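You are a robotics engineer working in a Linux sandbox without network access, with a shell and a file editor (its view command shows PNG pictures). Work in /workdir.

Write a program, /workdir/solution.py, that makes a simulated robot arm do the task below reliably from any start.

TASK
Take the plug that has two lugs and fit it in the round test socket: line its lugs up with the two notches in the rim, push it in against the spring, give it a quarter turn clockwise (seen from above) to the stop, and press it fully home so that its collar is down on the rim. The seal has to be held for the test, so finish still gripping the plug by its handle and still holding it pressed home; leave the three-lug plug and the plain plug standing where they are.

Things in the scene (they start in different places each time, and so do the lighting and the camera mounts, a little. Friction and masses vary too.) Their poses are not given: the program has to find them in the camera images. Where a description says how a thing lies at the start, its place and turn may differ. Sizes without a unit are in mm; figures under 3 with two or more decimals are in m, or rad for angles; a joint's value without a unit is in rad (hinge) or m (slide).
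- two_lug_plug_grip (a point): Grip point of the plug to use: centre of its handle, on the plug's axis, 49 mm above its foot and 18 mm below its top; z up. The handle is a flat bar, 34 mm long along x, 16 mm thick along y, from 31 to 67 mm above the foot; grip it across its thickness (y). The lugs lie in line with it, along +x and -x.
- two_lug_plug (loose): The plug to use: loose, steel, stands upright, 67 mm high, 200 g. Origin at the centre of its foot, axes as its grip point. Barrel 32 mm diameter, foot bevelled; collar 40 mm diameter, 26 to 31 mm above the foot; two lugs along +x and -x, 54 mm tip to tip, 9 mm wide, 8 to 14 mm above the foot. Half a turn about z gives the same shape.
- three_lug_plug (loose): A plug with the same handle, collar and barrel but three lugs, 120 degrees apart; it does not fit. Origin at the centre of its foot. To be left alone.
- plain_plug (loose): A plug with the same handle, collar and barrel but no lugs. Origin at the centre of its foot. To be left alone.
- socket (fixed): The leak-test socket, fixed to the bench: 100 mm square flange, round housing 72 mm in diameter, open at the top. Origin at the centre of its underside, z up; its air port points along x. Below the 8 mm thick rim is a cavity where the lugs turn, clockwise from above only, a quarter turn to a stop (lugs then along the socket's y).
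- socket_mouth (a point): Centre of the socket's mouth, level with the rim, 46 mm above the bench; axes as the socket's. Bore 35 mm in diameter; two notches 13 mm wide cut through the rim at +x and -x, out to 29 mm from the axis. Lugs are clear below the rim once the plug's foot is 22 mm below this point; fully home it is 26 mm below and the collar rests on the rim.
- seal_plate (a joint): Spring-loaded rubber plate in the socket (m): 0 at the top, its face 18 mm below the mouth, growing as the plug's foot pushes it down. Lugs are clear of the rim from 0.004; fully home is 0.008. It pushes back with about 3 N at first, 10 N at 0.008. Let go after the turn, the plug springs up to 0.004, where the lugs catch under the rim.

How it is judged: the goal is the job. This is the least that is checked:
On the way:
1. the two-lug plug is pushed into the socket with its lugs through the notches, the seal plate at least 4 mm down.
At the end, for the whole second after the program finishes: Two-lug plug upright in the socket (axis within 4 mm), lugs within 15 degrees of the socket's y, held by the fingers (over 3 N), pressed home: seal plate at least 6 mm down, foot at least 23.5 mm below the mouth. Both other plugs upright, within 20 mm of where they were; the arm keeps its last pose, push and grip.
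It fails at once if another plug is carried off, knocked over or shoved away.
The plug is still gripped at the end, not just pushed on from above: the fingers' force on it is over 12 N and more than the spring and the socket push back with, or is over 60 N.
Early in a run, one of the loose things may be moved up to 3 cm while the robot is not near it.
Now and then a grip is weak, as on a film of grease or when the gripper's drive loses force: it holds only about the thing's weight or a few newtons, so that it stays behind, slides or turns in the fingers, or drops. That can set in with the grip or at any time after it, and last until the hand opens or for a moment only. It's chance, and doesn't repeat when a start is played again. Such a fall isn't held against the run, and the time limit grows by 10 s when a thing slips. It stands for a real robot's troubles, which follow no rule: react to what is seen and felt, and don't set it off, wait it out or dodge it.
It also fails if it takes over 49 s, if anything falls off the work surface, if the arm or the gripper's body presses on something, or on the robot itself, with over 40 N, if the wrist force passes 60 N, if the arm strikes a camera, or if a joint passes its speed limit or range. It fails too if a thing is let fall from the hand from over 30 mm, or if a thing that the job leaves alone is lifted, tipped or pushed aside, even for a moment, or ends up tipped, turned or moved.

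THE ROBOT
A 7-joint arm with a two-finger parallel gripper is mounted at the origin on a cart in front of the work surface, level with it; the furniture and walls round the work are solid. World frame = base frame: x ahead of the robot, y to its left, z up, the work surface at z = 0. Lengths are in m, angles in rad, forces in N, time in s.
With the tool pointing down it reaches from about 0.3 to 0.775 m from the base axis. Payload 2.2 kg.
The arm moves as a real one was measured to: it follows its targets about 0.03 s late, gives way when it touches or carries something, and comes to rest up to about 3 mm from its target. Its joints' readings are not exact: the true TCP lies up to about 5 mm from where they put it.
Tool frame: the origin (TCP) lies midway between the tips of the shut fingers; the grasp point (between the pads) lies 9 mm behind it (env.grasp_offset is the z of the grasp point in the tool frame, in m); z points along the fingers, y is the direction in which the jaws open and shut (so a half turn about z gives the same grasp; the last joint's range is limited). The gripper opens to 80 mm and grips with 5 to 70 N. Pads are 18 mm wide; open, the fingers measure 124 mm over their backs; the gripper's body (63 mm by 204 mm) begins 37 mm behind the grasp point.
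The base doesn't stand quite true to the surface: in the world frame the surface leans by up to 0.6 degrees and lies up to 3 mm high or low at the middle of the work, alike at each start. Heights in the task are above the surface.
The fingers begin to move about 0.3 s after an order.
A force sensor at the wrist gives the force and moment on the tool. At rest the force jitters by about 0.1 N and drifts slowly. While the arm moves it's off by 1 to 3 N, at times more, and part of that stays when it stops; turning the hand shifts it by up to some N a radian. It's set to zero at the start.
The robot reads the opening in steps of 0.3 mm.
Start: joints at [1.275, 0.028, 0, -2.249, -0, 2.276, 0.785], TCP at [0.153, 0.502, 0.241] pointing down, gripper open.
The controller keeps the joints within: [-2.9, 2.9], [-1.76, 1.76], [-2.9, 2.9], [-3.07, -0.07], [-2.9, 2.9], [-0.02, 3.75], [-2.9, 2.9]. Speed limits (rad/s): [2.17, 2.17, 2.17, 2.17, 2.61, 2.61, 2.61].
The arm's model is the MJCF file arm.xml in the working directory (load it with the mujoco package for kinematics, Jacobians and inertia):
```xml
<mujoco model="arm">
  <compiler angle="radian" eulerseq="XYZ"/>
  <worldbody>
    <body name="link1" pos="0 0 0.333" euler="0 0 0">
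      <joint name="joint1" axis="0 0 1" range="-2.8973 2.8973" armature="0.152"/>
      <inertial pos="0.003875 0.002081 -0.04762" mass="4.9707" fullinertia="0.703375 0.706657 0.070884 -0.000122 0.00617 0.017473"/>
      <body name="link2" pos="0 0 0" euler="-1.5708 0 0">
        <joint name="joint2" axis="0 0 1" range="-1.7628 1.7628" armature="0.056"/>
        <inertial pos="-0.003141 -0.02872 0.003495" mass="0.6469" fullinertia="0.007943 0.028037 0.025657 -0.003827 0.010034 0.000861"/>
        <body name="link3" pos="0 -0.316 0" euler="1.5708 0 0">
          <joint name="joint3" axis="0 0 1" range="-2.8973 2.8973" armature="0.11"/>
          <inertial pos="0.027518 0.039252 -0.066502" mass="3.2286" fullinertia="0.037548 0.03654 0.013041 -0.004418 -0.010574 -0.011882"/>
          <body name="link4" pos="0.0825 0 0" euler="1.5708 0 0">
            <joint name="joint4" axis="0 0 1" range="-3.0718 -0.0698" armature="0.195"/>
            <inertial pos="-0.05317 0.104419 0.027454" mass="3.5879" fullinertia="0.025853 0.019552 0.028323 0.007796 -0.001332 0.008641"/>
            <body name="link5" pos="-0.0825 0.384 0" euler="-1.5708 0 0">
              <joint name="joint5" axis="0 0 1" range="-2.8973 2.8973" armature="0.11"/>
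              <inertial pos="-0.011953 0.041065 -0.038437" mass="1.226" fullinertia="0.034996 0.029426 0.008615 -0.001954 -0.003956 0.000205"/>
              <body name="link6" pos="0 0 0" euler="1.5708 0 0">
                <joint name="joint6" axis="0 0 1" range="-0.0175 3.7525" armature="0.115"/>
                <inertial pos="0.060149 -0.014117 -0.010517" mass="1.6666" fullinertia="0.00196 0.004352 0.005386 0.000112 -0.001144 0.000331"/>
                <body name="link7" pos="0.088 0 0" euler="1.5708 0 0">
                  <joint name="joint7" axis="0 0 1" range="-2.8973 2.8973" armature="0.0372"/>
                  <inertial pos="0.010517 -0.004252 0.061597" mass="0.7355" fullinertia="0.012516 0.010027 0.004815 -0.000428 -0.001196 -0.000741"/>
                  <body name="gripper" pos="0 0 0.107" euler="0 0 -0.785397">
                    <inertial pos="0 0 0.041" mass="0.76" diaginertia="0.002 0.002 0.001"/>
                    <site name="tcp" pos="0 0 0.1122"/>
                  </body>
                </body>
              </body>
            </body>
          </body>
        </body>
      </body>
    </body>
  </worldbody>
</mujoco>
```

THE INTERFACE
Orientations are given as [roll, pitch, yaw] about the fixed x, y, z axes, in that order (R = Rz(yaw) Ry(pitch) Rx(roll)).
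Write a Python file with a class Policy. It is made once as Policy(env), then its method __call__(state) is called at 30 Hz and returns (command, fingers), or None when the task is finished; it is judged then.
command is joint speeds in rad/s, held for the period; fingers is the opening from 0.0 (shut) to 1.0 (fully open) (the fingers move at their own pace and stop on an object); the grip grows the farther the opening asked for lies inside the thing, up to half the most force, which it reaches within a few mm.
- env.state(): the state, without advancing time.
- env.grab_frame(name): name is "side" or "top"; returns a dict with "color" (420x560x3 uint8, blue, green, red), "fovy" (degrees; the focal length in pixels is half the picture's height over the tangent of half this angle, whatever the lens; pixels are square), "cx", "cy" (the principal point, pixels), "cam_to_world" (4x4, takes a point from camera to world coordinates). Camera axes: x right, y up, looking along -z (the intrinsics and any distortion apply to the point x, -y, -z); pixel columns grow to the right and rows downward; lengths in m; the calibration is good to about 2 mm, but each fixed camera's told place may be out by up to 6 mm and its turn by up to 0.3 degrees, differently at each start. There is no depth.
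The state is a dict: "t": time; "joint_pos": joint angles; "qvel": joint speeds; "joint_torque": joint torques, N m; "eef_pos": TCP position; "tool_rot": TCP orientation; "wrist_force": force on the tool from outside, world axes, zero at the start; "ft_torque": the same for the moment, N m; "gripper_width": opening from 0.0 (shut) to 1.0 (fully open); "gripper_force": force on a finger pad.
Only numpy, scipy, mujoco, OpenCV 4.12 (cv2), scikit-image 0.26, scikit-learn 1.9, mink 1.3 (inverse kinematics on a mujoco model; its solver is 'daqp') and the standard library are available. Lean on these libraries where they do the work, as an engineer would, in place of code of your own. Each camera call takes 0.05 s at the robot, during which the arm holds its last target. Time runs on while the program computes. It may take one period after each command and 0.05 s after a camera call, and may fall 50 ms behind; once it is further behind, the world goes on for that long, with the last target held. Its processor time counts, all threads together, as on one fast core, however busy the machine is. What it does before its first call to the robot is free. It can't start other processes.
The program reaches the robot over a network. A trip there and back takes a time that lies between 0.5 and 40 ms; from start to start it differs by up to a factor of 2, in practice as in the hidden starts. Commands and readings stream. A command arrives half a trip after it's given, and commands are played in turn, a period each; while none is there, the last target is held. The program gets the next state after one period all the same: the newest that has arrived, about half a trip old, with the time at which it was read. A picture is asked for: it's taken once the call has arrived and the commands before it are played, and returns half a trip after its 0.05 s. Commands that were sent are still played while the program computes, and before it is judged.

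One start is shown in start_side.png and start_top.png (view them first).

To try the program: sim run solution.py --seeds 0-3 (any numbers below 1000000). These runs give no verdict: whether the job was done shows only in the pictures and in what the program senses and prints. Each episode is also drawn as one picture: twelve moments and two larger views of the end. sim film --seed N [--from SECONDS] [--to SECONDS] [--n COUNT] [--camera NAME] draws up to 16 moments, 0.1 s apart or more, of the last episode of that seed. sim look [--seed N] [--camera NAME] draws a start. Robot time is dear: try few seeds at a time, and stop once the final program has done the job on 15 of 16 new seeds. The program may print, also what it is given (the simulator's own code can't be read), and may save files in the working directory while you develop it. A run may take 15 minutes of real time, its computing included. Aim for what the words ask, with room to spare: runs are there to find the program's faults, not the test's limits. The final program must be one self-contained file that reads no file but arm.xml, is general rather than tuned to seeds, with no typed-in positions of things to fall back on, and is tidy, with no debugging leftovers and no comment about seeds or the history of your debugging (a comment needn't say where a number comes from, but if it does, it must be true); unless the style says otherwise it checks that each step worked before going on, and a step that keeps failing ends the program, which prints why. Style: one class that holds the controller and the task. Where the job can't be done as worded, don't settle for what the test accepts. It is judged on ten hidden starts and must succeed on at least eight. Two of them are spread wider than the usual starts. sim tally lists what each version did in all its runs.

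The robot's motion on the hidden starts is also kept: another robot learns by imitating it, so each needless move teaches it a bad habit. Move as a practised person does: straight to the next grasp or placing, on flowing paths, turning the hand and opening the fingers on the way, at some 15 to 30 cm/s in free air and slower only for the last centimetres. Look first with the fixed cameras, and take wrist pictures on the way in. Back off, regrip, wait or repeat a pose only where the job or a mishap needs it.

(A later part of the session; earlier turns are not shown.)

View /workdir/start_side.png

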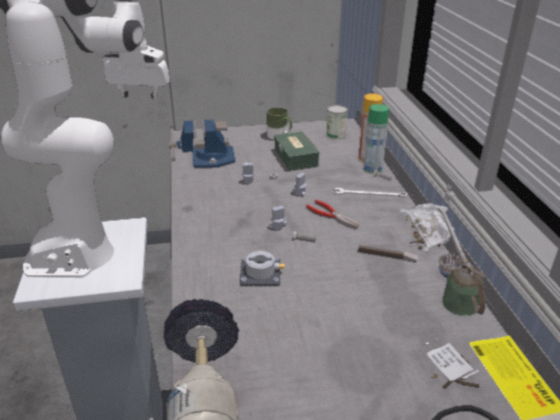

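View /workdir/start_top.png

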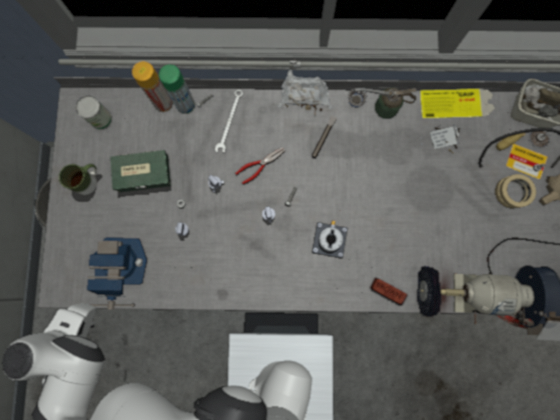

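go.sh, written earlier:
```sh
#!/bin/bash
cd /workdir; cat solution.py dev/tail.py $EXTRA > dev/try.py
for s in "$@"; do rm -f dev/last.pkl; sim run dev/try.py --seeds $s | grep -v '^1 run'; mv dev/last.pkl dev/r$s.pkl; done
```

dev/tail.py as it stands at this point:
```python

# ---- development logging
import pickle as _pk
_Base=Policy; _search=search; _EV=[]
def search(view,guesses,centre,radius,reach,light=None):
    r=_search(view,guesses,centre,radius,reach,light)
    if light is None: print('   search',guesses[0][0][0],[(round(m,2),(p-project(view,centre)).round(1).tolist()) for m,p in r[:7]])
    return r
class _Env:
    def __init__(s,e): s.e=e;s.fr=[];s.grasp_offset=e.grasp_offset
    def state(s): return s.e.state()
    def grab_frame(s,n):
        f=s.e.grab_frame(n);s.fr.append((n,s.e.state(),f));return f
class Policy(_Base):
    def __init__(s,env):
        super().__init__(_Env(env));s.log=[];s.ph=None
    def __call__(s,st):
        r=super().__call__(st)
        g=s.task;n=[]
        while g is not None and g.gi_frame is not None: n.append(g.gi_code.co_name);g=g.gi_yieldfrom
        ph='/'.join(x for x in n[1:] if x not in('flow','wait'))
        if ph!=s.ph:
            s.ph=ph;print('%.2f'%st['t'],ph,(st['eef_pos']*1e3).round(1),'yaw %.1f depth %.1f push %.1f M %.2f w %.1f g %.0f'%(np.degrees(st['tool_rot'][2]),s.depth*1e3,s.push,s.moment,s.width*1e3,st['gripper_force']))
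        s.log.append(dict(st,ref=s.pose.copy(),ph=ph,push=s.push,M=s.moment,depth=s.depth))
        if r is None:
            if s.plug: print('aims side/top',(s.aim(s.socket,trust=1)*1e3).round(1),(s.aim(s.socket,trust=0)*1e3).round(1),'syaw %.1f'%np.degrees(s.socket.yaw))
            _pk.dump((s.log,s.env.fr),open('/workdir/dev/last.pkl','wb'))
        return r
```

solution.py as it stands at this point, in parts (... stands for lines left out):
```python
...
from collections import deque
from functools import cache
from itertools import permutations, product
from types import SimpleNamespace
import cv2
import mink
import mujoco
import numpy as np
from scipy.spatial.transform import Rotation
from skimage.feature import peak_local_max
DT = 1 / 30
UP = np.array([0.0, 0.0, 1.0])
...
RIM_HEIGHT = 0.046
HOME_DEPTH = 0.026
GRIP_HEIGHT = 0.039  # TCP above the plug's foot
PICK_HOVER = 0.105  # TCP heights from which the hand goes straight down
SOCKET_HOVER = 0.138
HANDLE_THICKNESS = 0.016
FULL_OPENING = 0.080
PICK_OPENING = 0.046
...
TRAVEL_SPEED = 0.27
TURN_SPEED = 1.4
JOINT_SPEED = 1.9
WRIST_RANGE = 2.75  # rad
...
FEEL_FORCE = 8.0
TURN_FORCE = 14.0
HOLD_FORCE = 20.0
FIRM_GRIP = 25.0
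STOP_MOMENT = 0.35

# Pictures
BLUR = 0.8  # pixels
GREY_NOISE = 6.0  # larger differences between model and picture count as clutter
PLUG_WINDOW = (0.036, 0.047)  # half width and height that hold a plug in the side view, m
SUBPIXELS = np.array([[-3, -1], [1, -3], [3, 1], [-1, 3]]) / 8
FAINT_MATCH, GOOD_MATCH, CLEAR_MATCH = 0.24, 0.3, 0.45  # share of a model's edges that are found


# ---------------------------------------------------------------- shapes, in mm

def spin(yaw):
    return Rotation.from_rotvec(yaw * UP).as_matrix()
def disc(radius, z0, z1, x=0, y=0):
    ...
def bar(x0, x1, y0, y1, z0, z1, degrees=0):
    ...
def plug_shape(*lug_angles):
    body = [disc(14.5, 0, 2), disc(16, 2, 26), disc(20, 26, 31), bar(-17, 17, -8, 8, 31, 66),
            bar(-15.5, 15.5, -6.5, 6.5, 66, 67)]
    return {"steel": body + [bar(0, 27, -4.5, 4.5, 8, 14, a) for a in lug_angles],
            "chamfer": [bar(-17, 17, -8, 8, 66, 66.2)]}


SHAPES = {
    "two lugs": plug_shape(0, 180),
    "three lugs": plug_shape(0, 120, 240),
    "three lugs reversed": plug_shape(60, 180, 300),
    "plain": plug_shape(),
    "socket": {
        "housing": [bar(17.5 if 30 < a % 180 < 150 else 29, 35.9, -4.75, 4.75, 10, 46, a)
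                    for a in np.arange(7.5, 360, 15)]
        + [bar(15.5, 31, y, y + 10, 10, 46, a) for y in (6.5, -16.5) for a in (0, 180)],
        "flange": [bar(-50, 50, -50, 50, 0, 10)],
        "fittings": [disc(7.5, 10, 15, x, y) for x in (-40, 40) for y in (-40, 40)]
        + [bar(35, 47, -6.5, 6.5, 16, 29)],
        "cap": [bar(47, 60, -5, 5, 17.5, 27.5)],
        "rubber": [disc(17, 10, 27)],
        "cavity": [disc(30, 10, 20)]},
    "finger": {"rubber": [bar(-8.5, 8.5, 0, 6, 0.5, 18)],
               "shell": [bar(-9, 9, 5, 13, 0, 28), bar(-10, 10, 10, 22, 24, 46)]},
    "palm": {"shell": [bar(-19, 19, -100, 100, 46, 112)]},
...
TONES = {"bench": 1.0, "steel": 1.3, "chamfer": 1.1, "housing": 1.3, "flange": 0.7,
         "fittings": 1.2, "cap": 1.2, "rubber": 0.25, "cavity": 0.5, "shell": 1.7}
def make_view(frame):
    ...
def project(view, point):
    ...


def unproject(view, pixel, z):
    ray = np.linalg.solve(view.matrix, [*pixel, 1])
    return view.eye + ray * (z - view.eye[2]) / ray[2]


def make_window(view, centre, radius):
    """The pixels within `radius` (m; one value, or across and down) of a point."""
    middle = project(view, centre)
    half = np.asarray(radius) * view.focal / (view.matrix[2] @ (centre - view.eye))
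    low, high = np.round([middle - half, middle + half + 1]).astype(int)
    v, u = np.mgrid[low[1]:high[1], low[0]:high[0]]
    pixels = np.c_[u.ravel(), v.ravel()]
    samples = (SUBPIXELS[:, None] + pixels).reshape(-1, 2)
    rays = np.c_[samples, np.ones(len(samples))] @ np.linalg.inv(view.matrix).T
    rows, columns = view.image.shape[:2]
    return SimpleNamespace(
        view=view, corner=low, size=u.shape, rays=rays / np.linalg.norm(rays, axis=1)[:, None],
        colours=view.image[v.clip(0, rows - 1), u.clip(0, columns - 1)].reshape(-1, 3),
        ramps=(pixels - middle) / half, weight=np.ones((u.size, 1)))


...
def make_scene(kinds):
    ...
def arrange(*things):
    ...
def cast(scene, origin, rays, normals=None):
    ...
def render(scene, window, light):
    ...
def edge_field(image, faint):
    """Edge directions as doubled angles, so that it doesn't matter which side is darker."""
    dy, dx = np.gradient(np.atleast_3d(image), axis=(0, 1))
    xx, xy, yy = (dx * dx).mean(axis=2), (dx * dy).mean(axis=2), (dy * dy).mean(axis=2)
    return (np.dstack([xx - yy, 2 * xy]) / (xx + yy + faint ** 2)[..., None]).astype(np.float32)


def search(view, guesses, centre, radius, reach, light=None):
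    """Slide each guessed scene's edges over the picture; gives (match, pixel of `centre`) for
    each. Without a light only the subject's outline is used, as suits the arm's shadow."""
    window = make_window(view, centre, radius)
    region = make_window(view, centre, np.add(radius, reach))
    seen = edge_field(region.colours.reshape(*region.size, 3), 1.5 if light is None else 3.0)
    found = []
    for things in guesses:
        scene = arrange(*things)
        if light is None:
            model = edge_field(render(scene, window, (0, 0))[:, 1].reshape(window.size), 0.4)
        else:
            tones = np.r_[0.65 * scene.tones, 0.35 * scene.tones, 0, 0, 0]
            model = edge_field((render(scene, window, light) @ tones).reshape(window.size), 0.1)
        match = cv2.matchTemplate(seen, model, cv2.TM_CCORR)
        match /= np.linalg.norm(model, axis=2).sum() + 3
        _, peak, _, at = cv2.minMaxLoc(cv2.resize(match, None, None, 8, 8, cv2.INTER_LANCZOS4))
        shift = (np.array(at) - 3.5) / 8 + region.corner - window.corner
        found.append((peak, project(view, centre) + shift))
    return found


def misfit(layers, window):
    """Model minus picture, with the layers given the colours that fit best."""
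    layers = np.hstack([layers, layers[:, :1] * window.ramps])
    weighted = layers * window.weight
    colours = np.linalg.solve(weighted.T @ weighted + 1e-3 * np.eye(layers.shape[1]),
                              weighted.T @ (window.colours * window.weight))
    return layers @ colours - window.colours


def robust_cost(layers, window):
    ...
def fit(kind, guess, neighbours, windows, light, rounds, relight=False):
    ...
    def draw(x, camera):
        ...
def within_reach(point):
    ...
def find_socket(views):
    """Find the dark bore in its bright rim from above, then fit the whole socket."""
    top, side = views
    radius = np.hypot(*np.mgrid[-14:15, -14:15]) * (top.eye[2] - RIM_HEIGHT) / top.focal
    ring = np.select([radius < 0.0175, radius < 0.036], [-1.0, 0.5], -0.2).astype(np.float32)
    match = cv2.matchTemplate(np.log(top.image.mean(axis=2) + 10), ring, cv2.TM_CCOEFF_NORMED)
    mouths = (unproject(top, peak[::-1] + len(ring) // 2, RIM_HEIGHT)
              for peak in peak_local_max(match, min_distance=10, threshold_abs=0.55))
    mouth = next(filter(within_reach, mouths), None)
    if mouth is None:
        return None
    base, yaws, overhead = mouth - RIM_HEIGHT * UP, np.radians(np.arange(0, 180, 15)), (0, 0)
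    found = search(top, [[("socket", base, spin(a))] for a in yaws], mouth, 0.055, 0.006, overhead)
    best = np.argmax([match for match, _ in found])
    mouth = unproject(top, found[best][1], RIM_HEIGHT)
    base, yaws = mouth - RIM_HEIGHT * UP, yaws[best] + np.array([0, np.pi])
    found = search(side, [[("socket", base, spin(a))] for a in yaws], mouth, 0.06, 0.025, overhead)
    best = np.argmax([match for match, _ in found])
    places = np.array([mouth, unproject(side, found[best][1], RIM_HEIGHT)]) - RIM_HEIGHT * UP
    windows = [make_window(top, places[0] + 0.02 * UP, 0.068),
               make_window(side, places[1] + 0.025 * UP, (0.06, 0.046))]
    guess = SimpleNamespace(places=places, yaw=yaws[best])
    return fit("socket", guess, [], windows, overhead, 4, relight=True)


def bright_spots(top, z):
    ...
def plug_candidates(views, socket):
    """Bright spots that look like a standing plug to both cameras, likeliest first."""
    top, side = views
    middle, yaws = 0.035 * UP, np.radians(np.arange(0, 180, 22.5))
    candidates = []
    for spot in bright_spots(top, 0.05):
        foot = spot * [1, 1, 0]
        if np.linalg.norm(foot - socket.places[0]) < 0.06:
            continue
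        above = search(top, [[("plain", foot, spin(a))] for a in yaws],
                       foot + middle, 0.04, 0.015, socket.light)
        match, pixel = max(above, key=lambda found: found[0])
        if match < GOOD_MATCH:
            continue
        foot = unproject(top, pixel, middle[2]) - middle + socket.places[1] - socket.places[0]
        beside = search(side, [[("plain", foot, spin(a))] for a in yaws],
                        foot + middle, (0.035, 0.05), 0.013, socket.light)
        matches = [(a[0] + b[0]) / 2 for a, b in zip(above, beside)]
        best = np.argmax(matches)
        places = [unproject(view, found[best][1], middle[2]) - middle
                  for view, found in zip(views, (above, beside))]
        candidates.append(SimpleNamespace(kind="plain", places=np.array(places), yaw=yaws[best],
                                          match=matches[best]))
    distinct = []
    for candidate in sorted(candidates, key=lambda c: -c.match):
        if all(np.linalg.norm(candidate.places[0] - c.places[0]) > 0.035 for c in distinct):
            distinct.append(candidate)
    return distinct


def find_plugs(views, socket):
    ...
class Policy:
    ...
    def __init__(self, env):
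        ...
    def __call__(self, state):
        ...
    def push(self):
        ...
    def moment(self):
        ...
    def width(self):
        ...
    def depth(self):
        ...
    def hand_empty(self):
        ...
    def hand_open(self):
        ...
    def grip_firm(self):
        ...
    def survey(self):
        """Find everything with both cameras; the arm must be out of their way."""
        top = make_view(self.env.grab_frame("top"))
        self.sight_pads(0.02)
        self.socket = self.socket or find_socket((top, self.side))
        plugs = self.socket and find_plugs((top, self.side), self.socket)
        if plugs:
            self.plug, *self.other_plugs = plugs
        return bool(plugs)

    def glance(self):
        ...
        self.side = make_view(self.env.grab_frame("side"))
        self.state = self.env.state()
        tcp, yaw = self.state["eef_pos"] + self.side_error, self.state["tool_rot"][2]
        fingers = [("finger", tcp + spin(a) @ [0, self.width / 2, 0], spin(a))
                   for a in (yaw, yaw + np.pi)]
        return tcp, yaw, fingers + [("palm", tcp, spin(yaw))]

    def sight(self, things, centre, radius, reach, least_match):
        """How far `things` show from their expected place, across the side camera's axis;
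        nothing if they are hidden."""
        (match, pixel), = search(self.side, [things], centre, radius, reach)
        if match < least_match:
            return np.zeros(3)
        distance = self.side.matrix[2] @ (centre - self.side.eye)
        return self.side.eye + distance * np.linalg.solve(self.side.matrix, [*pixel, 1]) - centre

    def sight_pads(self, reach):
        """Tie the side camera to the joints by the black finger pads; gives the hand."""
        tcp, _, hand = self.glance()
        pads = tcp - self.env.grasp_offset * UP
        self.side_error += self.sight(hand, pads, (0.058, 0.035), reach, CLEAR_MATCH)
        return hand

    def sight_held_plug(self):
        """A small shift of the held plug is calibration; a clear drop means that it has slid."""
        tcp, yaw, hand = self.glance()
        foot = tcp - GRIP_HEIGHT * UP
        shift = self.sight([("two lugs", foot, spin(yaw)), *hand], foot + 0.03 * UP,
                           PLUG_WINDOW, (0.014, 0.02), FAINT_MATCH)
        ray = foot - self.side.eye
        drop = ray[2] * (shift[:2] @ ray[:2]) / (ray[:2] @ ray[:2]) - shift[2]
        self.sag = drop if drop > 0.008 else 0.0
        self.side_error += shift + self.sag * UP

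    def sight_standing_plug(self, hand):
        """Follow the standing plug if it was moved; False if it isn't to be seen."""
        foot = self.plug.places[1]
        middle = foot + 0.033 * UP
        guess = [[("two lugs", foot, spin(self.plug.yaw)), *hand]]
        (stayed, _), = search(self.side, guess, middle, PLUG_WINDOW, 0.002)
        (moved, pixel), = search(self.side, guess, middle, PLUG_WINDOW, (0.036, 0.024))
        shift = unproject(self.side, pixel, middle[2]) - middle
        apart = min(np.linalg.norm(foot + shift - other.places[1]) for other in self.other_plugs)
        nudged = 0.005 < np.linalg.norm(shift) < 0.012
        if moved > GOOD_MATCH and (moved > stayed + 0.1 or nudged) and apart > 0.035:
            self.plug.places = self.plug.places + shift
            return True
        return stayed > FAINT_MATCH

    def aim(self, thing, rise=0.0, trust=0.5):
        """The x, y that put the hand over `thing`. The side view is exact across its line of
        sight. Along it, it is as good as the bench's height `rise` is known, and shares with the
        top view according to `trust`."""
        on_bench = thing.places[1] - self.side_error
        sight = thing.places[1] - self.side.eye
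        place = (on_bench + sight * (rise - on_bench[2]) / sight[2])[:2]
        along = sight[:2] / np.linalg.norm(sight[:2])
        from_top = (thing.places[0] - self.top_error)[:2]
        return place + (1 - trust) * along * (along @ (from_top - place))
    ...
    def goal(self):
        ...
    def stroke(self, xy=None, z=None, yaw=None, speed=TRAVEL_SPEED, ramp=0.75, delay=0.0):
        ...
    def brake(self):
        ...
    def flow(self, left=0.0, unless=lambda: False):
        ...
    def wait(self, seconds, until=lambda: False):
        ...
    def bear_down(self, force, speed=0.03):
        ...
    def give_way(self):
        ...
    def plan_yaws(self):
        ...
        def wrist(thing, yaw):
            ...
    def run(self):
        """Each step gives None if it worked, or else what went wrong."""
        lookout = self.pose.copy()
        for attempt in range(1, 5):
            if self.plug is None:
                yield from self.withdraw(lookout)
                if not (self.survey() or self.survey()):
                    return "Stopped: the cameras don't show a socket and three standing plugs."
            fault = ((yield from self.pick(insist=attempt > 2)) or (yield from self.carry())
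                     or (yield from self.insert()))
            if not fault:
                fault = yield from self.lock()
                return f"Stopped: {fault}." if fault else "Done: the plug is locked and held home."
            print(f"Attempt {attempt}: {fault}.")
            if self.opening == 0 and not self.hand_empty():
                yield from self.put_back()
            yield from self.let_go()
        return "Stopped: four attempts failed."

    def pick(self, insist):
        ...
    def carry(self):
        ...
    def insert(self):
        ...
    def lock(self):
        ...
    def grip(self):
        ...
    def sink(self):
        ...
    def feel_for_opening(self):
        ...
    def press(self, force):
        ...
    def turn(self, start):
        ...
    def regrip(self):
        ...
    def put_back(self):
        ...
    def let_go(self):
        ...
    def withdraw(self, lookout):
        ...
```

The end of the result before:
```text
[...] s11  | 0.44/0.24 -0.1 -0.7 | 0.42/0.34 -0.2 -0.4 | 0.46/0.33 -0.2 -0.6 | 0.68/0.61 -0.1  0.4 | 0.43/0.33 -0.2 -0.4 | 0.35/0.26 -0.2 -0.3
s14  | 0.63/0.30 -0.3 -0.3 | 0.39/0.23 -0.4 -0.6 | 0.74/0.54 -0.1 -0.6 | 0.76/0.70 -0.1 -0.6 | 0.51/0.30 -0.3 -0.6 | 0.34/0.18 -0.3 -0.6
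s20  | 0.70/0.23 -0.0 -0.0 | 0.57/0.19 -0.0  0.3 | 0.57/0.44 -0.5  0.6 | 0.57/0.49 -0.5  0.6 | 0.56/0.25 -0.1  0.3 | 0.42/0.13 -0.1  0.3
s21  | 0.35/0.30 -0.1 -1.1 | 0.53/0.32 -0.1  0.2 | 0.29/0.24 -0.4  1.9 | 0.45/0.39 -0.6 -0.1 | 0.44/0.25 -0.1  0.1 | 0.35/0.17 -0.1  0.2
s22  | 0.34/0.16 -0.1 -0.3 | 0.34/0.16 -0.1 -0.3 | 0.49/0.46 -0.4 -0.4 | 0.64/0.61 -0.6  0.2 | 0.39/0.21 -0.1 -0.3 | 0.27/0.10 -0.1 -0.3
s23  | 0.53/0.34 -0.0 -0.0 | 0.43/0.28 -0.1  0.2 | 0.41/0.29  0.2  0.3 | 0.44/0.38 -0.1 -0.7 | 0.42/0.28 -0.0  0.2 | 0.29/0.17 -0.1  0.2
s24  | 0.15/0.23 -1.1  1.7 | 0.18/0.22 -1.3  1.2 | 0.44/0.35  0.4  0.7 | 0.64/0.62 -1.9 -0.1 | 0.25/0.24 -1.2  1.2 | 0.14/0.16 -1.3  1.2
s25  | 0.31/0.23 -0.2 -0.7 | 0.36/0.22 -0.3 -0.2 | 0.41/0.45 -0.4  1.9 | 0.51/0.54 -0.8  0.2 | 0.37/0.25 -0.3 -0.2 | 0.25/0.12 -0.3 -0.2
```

```bash
cd /workdir; python - <<'E'
s=open('solution.py').read()
def rep(a,b):
    global s
    assert s.count(a)==1,a
    s=s.replace(a,b)
def between(a,b,new):
    global s
    i=s.index(a);j=s.index(b,i);s=s[:i]+new+s[j:]
rep('[bar(-19, 19, -100, 100, 46, 112)]},','''[bar(-19, 19, -100, 100, 46, 80), bar(-26, 26, -100, 100, 80, 112),
                       disc(45, 112, 260)]},''')
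rep("FAINT_MATCH, GOOD_MATCH, CLEAR_MATCH = 0.24, 0.3, 0.45  # share of a model's edges that are found","FAINT_MATCH, GOOD_MATCH, CLEAR_MATCH = 0.18, 0.3, 0.45  # share of a model found in the picture")
between('def search(','def misfit','''def match_edges(seen, model):
    """The share of the model's edges that is found, for each shift over the picture."""
    return cv2.matchTemplate(seen, model, cv2.TM_CCORR) / (np.linalg.norm(model, axis=2).sum() + 3)


def best_shift(match, window, region):
    _, peak, _, at = cv2.minMaxLoc(cv2.resize(match, None, None, 8, 8, cv2.INTER_LANCZOS4))
    return peak, (np.array(at) - 3.5) / 8 + region.corner - window.corner


def search(view, guesses, centre, radius, reach, light):
    """Look for each guessed thing on the open bench; gives (match, pixel of `centre`) for each."""
    window = make_window(view, centre, radius)
    region = make_window(view, centre, np.add(radius, reach))
    seen = edge_field(region.colours.reshape(*region.size, 3), 3.0)
    found = []
    for thing in guesses:
        scene = arrange(thing)
        tones = np.r_[0.65 * scene.tones, 0.35 * scene.tones, 0, 0, 0]
        model = edge_field((render(scene, window, light) @ tones).reshape(window.size), 0.1)
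        match, shift = best_shift(match_edges(seen, model), window, region)
        found.append((match, project(view, centre) + shift))
    return found


def track(view, things, centre, radius, reach, spread, light=(0, 0), colour=None):
    """Look for the first of `things` at the hand, where the arm's shadow spoils the background:
    only its own edges count, and its `colour` in shade. Places within about `spread` pixels of
    the expected one are favoured. Gives the match and the pixel of `centre`."""
    window = make_window(view, centre, radius)
    region = make_window(view, centre, np.add(radius, reach))
    picture = region.colours.reshape(*region.size, 3)
    scene = arrange(*things)
    layers = render(scene, window, light).reshape(*window.size, -1)
    cover, lit, upward = layers[..., 1], layers[..., len(scene.tones) + 1], layers[..., -1]
    match = match_edges(edge_field(picture, 1.5), edge_field(np.dstack([cover - lit, lit]), 0.3))
    if colour is not None:
        alike = np.exp(-((picture - colour) ** 2).mean(axis=2) / (2 * GREY_NOISE ** 2))
        shaded = (cover > 0.8) & (lit * upward < 0.1)
        around = (cv2.dilate(cover, np.ones((5, 5))) > 0.5) & (cover < 0.2)
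        contrast = np.float32(shaded / (shaded.sum() + 1) - around / (around.sum() + 1))
        match = 0.72 * match + 0.28 * cv2.matchTemplate(alike, contrast, cv2.TM_CCORR)
    shifts = np.dstack(np.indices(match.shape)[::-1]) + region.corner - window.corner
    match += 0.06 * (np.exp(-(shifts ** 2).sum(axis=2) / (2 * spread ** 2)) - 1)
    match, shift = best_shift(match, window, region)
    return match, project(view, centre) + shift


def flank_colour(side, plug):
    window = make_window(side, plug.places[1] + 0.031 * UP, PLUG_WINDOW)
    layers = render(arrange((plug.kind, plug.places[1], spin(plug.yaw))), window, plug.light)
    return np.median(window.colours[layers[:, 1] - layers[:, -1] > 0.9], axis=0)


''')
s=s.replace('[[("socket", base, spin(a))] for','[("socket", base, spin(a)) for').replace('[[("plain", foot, spin(a))] for','[("plain", foot, spin(a)) for')
rep('''            self.plug, *self.other_plugs = plugs
''','''            self.plug, *self.other_plugs = plugs
            self.plug.colour = flank_colour(self.side, self.plug)
''')
between('    def sight(self','    def aim(','''    def sight_pads(self, reach):
        """Tie the side camera to the joints by the black finger pads; gives the hand."""
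        tcp, _, hand = self.glance()
        pads = tcp - self.env.grasp_offset * UP
        match, pixel = track(self.side, hand, pads, (0.058, 0.035), reach, 4)
        if match > CLEAR_MATCH:
            self.side_error += offset_to_pixel(self.side, pads, pixel)
        return hand

    def sight_held_plug(self):
        """A small shift of the held plug is calibration; a clear drop means that it has slid."""
        tcp, yaw, hand = self.glance()
        foot = tcp - GRIP_HEIGHT * UP
        middle = foot + 0.031 * UP
        match, pixel = track(self.side, [("two lugs", foot, spin(yaw)), *hand], middle,
                             PLUG_WINDOW, (0.012, 0.02), 3, self.plug.light, self.plug.colour)
        self.sag = 0.0
        if match > FAINT_MATCH:
            drop = middle[2] - height_at_pixel(self.side, middle, pixel)
            self.sag = drop if drop > 0.008 else 0.0
            self.side_error += offset_to_pixel(self.side, middle - self.sag * UP, pixel)

    def sight_standing_plug(self, hand):
        """Follow the standing plug if it was moved; False if it isn't to be seen."""
        foot = self.plug.places[1]
        middle = foot + 0.031 * UP
        things = [("two lugs", foot, spin(self.plug.yaw)), *hand]
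        for reach in ((0.034, 0.02), 0.01):  # the narrow search is for when a neighbour is found
            match, pixel = track(self.side, things, middle, PLUG_WINDOW, reach, 1.5,
                                 self.plug.light, self.plug.colour)
            shift = unproject(self.side, pixel, middle[2]) - middle
            if all(np.linalg.norm(foot + shift - p.places[1]) > 0.035 for p in self.other_plugs):
                if np.linalg.norm(shift) > 0.003:
                    self.plug.places = self.plug.places + shift
                return match > FAINT_MATCH
        return False

''')
rep('def make_window','''def offset_to_pixel(view, point, pixel):
    """The move, across the camera's axis, that takes a point to a pixel."""
    distance = view.matrix[2] @ (point - view.eye)
    return view.eye + distance * np.linalg.solve(view.matrix, [*pixel, 1]) - point


def height_at_pixel(view, point, pixel):
    """The height at which a pixel's ray passes the vertical through a point."""
    ray = np.linalg.solve(view.matrix, [*pixel, 1])
    return view.eye[2] + ray[2] * ((point - view.eye)[:2] @ ray[:2]) / (ray[:2] @ ray[:2])


def make_window''')
rep('insist=attempt > 2','insist=attempt > 1 and surveyed')
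rep('''            if self.plug is None:
                yield from self.withdraw''','''            surveyed = self.plug is None
            if surveyed:
                yield from self.withdraw''')
rep('''            fault = ((yield from self.pick(insist=attempt > 1 and surveyed)) or (yield from self.carry())
                     or (yield from self.insert()))
''','''            fault = yield from self.pick(insist=surveyed and attempt > 1)
            bare_hand_error = self.side_error.copy()
            fault = fault or (yield from self.carry()) or (yield from self.insert())
''')
rep('''            print(f"Attempt {attempt}: {fault}.")
''','''            print(f"Attempt {attempt}: {fault}.")
            self.side_error = bare_hand_error
''')
rep('''                if np.linalg.norm(shift) > 0.003:''','''                if match > FAINT_MATCH and np.linalg.norm(shift) > 0.003:''')
open('solution.py','w').write(s)
t=open('dev/tail.py').read()
i=t.index('_Base=Policy');j=t.index('class _Env')
t=t[:i]+'''_Base=Policy; _track=track
def track(view,things,centre,*a):
    m,p=_track(view,things,centre,*a);print('   track',things[0][0],round(m,2),(p-project(view,centre)).round(1));return m,p
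'''+t[j:]
open('dev/tail.py','w').write(t)
E
cd dev; cat > t10.py <<'E'
import sys,pickle,os;sys.path.insert(0,'..')
from solution import *
for n,v,th,c,reach,t,light,steel in pickle.load(open('cases.pkl','rb')):
    m,p=track(v,th,c,PLUG_WINDOW,*(((.034,.02),1.5) if n[0]=='s' else((.012,.02),3)),light,steel);print(n,round(m,2),(p-project(v,c)-t).round(1),end='; ')
L,F=pickle.load(open('r24.pkl','rb'));rows=[]
for k in(0,6):
    V=[make_view(f[2]) for f in F[k:k+3]];S=find_socket(V[:2]);pls=find_plugs(V[:2],S);print();[print(p.kind,p.places.round(4).ravel(),np.degrees(p.yaw),p.light) for p in pls];p=pls[0];r=[]
    for i,v in enumerate(V):
        q=p.places[min(i,1)];w=make_window(v,q+.031*UP,.055);ly=render(arrange((p.kind,q,spin(p.yaw))),w,p.light);robust_cost(ly,w);e=misfit(ly,w)
        r+=[cv2.resize(np.clip(1.3*a,0,255).reshape(*w.size,3).astype(np.uint8),(300,300),interpolation=2) for a in(w.colours,w.colours+e)]
    rows.append(np.hstack(r))
cv2.imwrite('z.png',np.vstack(rows))
E
OPENBLAS_NUM_THREADS=1 python t10.py
```

View /workdir/dev/z.png

```text
s0 0.64 [ 0.1 -0.3]; h0 0.75 [-0.2 -0.2]; s1 0.34 [ 0.1 -0.1]; h1 0.63 [ 0.3 -0.3]; s2 0.44 [-0.2 -0.2]; h2 0.61 [-0.1 -0.3]; s3 0.67 [-0.  0.]; h3 0.61 [0.  0.1]; s4 0.56 [-0.2 -0.1]; h4 0.64 [-0.3 -0.6]; s5 0.45 [ 0.1 -0.1]; h5 0.5 [ 0.  -1.3]; s6 0.49 [-0.1 -0.2]; s7 0.44 [ 0.1 -0.1]; h7 0.79 [-0.1 -0.3]; s8 0.45 [0. 0.]; s9 0.52 [-0.2 -0.6]; h9 0.5 [-0.  -0.1]; s10 0.36 [ 0.2 -0.1]; h10 0.45 [-0.4 -1.2]; s11 0.43 [-0.2 -0.3]; h11 0.26 [-0.5  1.4]; s14 0.48 [-0.2 -0.3]; h14 0.5 [ 0.1 -0.1]; s20 0.51 [-0.1  0.3]; h20 0.37 [-0.  -0.3]; s21 0.45 [-0.1  0.1]; h21 0.22 [0.4 0.9]; s22 0.38 [-0.1 -0.3]; h22 0.6 [-0.1 -0.4]; s23 0.36 [-0.   0.2]; h23 0.24 [-0.1 -0. ]; s24 0.22 [-0.8  0.8]; h24 0.46 [ 0.2 -0.2]; s25 0.37 [-0.3 -0.2]; h25 0.47 [ 1.5 -2.4]; 
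two lugs [0.529  0.2854 0.     0.5317 0.2578 0.    ] 156.27071915042188 [ 0.18357859 -0.00312384]
three lugs reversed [0.4683 0.1742 0.     0.4709 0.1473 0.    ] 164.67345438532578 [ 0.18352614 -0.0052184 ]
plain [0.6362 0.2266 0.     0.6385 0.2008 0.    ] -0.9448488201867584 [ 0.16092758 -0.01339355]

two lugs [0.5194 0.2572 0.     0.5216 0.2302 0.    ] 156.79915178094282 [ 0.15373224 -0.01001123]
three lugs reversed [0.4683 0.1742 0.     0.4711 0.1474 0.    ] 163.2015129825874 [0.1648702  0.00481903]
plain [0.6365 0.2267 0.     0.6385 0.2011 0.    ] 0.11679497671707047 [ 0.16701572 -0.01162172]
```

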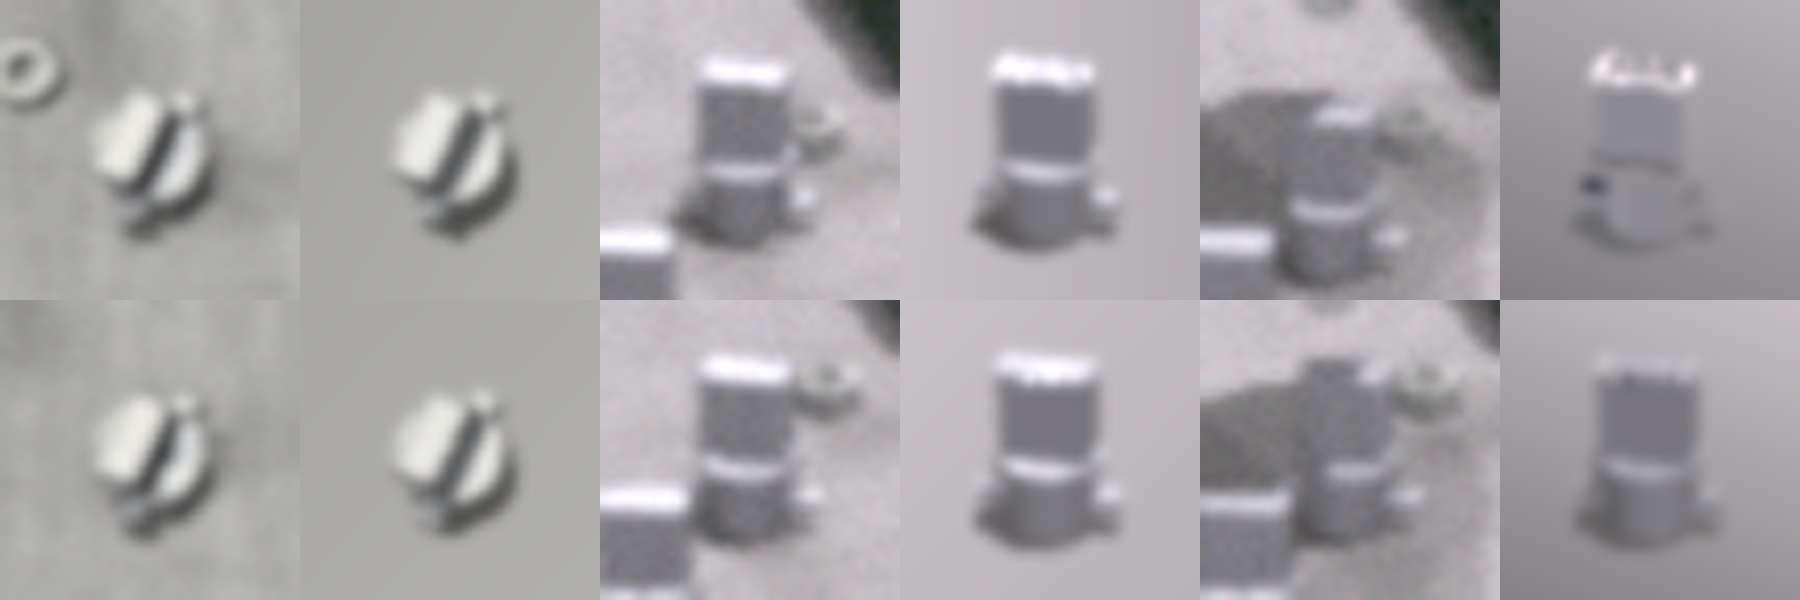

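```bash
cd /workdir; sed -i 's/0.72 \* match + 0.28/0.8 * match + 0.2/; s/= 0.18, 0.3, 0.45/= 0.16, 0.3, 0.45/' solution.py; cd dev; head -4 t10.py > t11.py; OPENBLAS_NUM_THREADS=1 python t11.py; echo; ./go.sh 30 31 32 33 34 35 | grep -v -e 'printed' -e 'lock/press' -e ' lock \[' -e 'pick' -e drawn| cut -c1-150
```

```text
s0 0.62 [ 0.1 -0.3]; h0 0.74 [-0.2 -0.2]; s1 0.34 [ 0.1 -0.1]; h1 0.65 [ 0.3 -0.3]; s2 0.43 [-0.2 -0.2]; h2 0.6 [-0.1 -0.3]; s3 0.65 [-0.  0.]; h3 0.6 [0.  0.1]; s4 0.55 [-0.2 -0.2]; h4 0.64 [-0.3 -0.6]; s5 0.46 [ 0.1 -0.1]; h5 0.49 [ 0.  -1.3]; s6 0.47 [-0.1 -0.2]; s7 0.43 [ 0.2 -0.1]; h7 0.79 [-0.1 -0.3]; s8 0.45 [0. 0.]; s9 0.52 [-0.2 -0.6]; h9 0.5 [-0.  -0.1]; s10 0.37 [ 0.2 -0.1]; h10 0.48 [-0.4 -1.1]; s11 0.42 [-0.2 -0.3]; h11 0.28 [-0.5  1.3]; s14 0.46 [-0.3 -0.4]; h14 0.5 [ 0.1 -0.1]; s20 0.51 [-0.   0.3]; h20 0.36 [-0.2 -0.3]; s21 0.47 [-0.1  0.2]; h21 0.24 [0.4 0.9]; s22 0.36 [-0.1 -0.2]; h22 0.59 [-0.1 -0.4]; s23 0.37 [-0.1  0.2]; h23 0.25 [-0.1 -0. ]; s24 0.2 [-0.9  0.9]; h24 0.45 [ 0.2 -0.2]; s25 0.36 [-0.2 -0.1]; h25 0.46 [ 1.5 -2.4]; 
seed 30: ran (13.44 s, 0.81 s of it while the program computed)
  peaks (forces smoothed over 0.04 s; joint_speed as a share of its limit): {'wrist_N': 18.25, 'joint_speed': 0.62}
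       track finger 0.63 [-0.9  0.3]
       track finger 0.43 [ 0.4 -0.3]
       track two lugs 0.45 [ 0.1 -0.3]
    4.19 carry [409.5 351.3  38.6] yaw 60.9 depth 46.4 push 0.1 M -0.01 w 15.9 g 35
       track two lugs 0.29 [ 3.2 -1.1]
    7.16 insert/sink [ 491.3 -182.7  136.9] yaw 5.7 depth -51.9 push 0.1 M 0.00 w 15.9 g 35
    10.04 lock/turn [ 484.7 -183.6   51.6] yaw 5.6 depth 33.4 push 14.1 M -0.01 w 15.6 g 42
    Done: the plug is locked and held home.
    12.14  [ 487.5 -183.6   51.5] yaw -87.0 depth 33.5 push 19.3 M 0.32 w 15.9 g 42
    aims side/top [ 483.3 -183.7] [ 483.7 -181.8] syaw 5.7
seed 31: ran (14.57 s, 1.27 s of it while the program computed)
  peaks (forces smoothed over 0.04 s; joint_speed as a share of its limit): {'wrist_N': 18.77, 'joint_speed': 0.62}
       track finger 0.66 [-3.2  1.6]
       track finger 0.56 [ 0.1 -0.1]
       track two lugs 0.29 [-5.3 -0.9]
    5.72 carry [659.6 251.3  38.8] yaw -28.3 depth 46.2 push 0.0 M 0.01 w 15.9 g 35
       track two lugs 0.6 [ 1.8 -0.3]
    8.88 insert/sink [ 601.1 -337.9  136.9] yaw -2.0 depth -52.0 push -0.0 M -0.00 w 15.9 g 35
    11.33 lock/turn [ 597.  -338.    60.4] yaw -2.0 depth 24.6 push 13.3 M -0.01 w 15.9 g 35
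    Done: the plug is locked and held home.
    13.27  [ 597.6 -339.9   60.2] yaw -92.0 depth 24.8 push 19.4 M 0.35 w 15.9 g 35
    aims side/top [ 596.8 -338.3] [ 597.4 -336.7] syaw -1.8
seed 32: ran (13.18 s, 1.08 s of it while the program computed)
  peaks (forces smoothed over 0.04 s; joint_speed as a share of its limit): {'wrist_N': 19.74, 'joint_speed': 0.62}
       track finger 0.67 [-1.2 -1.8]
       track finger 0.49 [ 1.1 -0.3]
       track two lugs 0.34 [-0.6 -0.1]
    5.03 carry [491.8 189.2  38.6] yaw 9.8 depth 46.4 push 0.1 M 0.00 w 15.9 g 35
       track two lugs 0.39 [-0.3 -0.4]
    7.47 insert/sink [ 447.6 -207.8  137.3] yaw -12.5 depth -52.3 push -0.0 M 0.00 w 15.9 g 35
    9.85 lock/turn [ 447.6 -210.2   59.7] yaw -12.5 depth 25.3 push 13.5 M 0.00 w 15.9 g 35
    Done: the plug is locked and held home.
    11.88  [ 448.  -209.5   59.6] yaw -103.8 depth 25.4 push 19.6 M 0.33 w 15.9 g 35
    aims side/top [ 447.5 -212.6] [ 448.6 -204.5] syaw 347.6
seed 33: ran (45.68 s, 1.0 s of it while the program computed)
  peaks (forces smoothed over 0.04 s; joint_speed as a share of its limit): {'wrist_N': 18.63, 'joint_speed': 0.62}
       track finger 0.61 [-1.1  0.2]
       track finger 0.47 [0.1 1.2]
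       track two lugs 0.17 [-0.6 -4.3]
    5.42 carry [570.7 175.1  38.7] yaw 108.4 depth 46.3 push -0.7 M 0.00 w 15.9 g 34
       track two lugs 0.2 [-2.2 -3.1]
    7.42 insert/sink [ 604.  -100.8  137. ] yaw 163.1 depth -52.1 push 0.2 M -0.01 w 15.9 g 34
    8.60 insert/feel_for_opening [ 607.6 -110.3   88.7] yaw 163.2 depth -3.7 push 5.4 M -0.01 w 15.6 g 35
    9.40 insert/sink [ 606.2 -117.9   85.6] yaw 163.5 depth -0.6 push 5.2 M -0.01 w 15.6 g 35
    10.57 insert/feel_for_opening [ 607.2 -118.2   77.8] yaw 163.2 depth 7.2 push 6.7 M -0.02 w 15.9 g 37
    Attempt 1: the plug doesn't go into the socket.
    14.60 put_back [ 612.2 -115.4   77.8] yaw 164.0 depth 7.2 push 5.5 M 0.01 w 15.9 g 37
    19.43 let_go [571.1 175.1  31.3] yaw 163.1 depth 53.7 push 4.4 M -0.01 w 15.9 g 35
       track finger -0.0 [ 0.1 -0.1]
       track two lugs 0.25 [2.2 2.4]
    22.68 carry [575.  160.3  38.9] yaw 163.1 depth 46.1 push -0.2 M -0.01 w 15.9 g 35
       track two lugs 0.18 [ 0.1 -2.8]
    24.62 insert/sink [ 604.1 -100.3  137.1] yaw 163.1 depth -52.1 push 0.1 M 0.00 w 15.9 g 35
    25.90 insert/feel_for_opening [ 602.3 -108.3   85.3] yaw 163.1 depth -0.3 push 5.3 M -0.02 w 15.9 g 35
    Attempt 2: the plug doesn't go into the socket.
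    30.30 put_back [ 608.3 -109.2   85.5] yaw 164.0 depth -0.5 push 6.9 M 0.01 w 15.9 g 35
    34.53 let_go [575.7 160.3  38.7] yaw 163.1 depth 46.3 push 8.0 M -0.01 w 15.9 g 35
       track finger -0.0 [-0.1  0.1]
       track two lugs 0.23 [0.3 0.1]
    37.73 carry [575.  160.4  38.8] yaw 163.2 depth 46.2 push 0.7 M -0.00 w 15.9 g 35
       track two lugs 0.17 [ 0.6 -2.4]
    39.66 insert/sink [ 604.1 -100.3  137.1] yaw 163.1 depth -52.1 push -0.1 M 0.00 w 15.9 g 35
    42.38 lock/turn [ 601.7 -105.3   59.6] yaw 163.2 depth 25.4 push 14.1 M -0.01 w 15.9 g 35
    Done: the plug is locked and held home.
    44.38  [ 603.9 -103.9   59.5] yaw 72.2 depth 25.5 push 19.7 M 0.34 w 15.6 g 35
    aims side/top [ 599.9 -109.9] [602.5 -99.8] syaw 343.2
seed 34: ran (13.66 s, 1.32 s of it while the program computed)
  peaks (forces smoothed over 0.04 s; joint_speed as a share of its limit): {'wrist_N': 19.59, 'joint_speed': 0.62}
       track finger 0.69 [ 0.9 -0.1]
       track finger 0.69 [-0.6 -0.2]
       track two lugs 0.37 [-0.2 -0.1]
    5.61 carry [523.6  96.3  38.6] yaw 53.2 depth 46.4 push -0.5 M -0.01 w 15.9 g 35
       track two lugs 0.58 [ 1.8 -0.9]
    7.84 insert/sink [ 414.2 -225.1  137.2] yaw 10.5 depth -52.2 push 0.0 M 0.00 w 15.9 g 35
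    10.29 lock/turn [ 410.  -224.8   59.4] yaw 10.4 depth 25.6 push 13.3 M 0.02 w 15.6 g 35
    Done: the plug is locked and held home.
    12.36  [ 413.7 -223.    59.2] yaw -81.8 depth 25.8 push 20.1 M 0.33 w 15.9 g 35
    aims side/top [ 409.9 -224.6] [ 409.7 -226.7] syaw 10.5
seed 35: ran (13.31 s, 1.18 s of it while the program computed)
  peaks (forces smoothed over 0.04 s; joint_speed as a share of its limit): {'wrist_N': 18.13, 'joint_speed': 0.61}
       track finger 0.74 [-0.9  2.2]
       track finger 0.75 [-0.4 -0.4]
       track two lugs 0.49 [6.6 0.1]
    5.33 carry [569.  208.4  38.5] yaw 27.4 depth 46.5 push 0.0 M 0.00 w 15.9 g 35
       track two lugs 0.69 [ 0.4 -0.4]
    7.56 insert/sink [425.2 -99.  136.7] yaw 30.7 depth -51.7 push 0.2 M -0.00 w 15.9 g 35
    10.04 lock/turn [422.9 -99.1  58.8] yaw 30.7 depth 26.2 push 13.9 M 0.01 w 15.6 g 35
    Done: the plug is locked and held home.
    12.01  [ 424.5 -101.5   58.7] yaw -60.2 depth 26.3 push 19.1 M 0.35 w 15.9 g 35
    aims side/top [423.2 -98.7] [ 423.  -100.2] syaw 30.8
```

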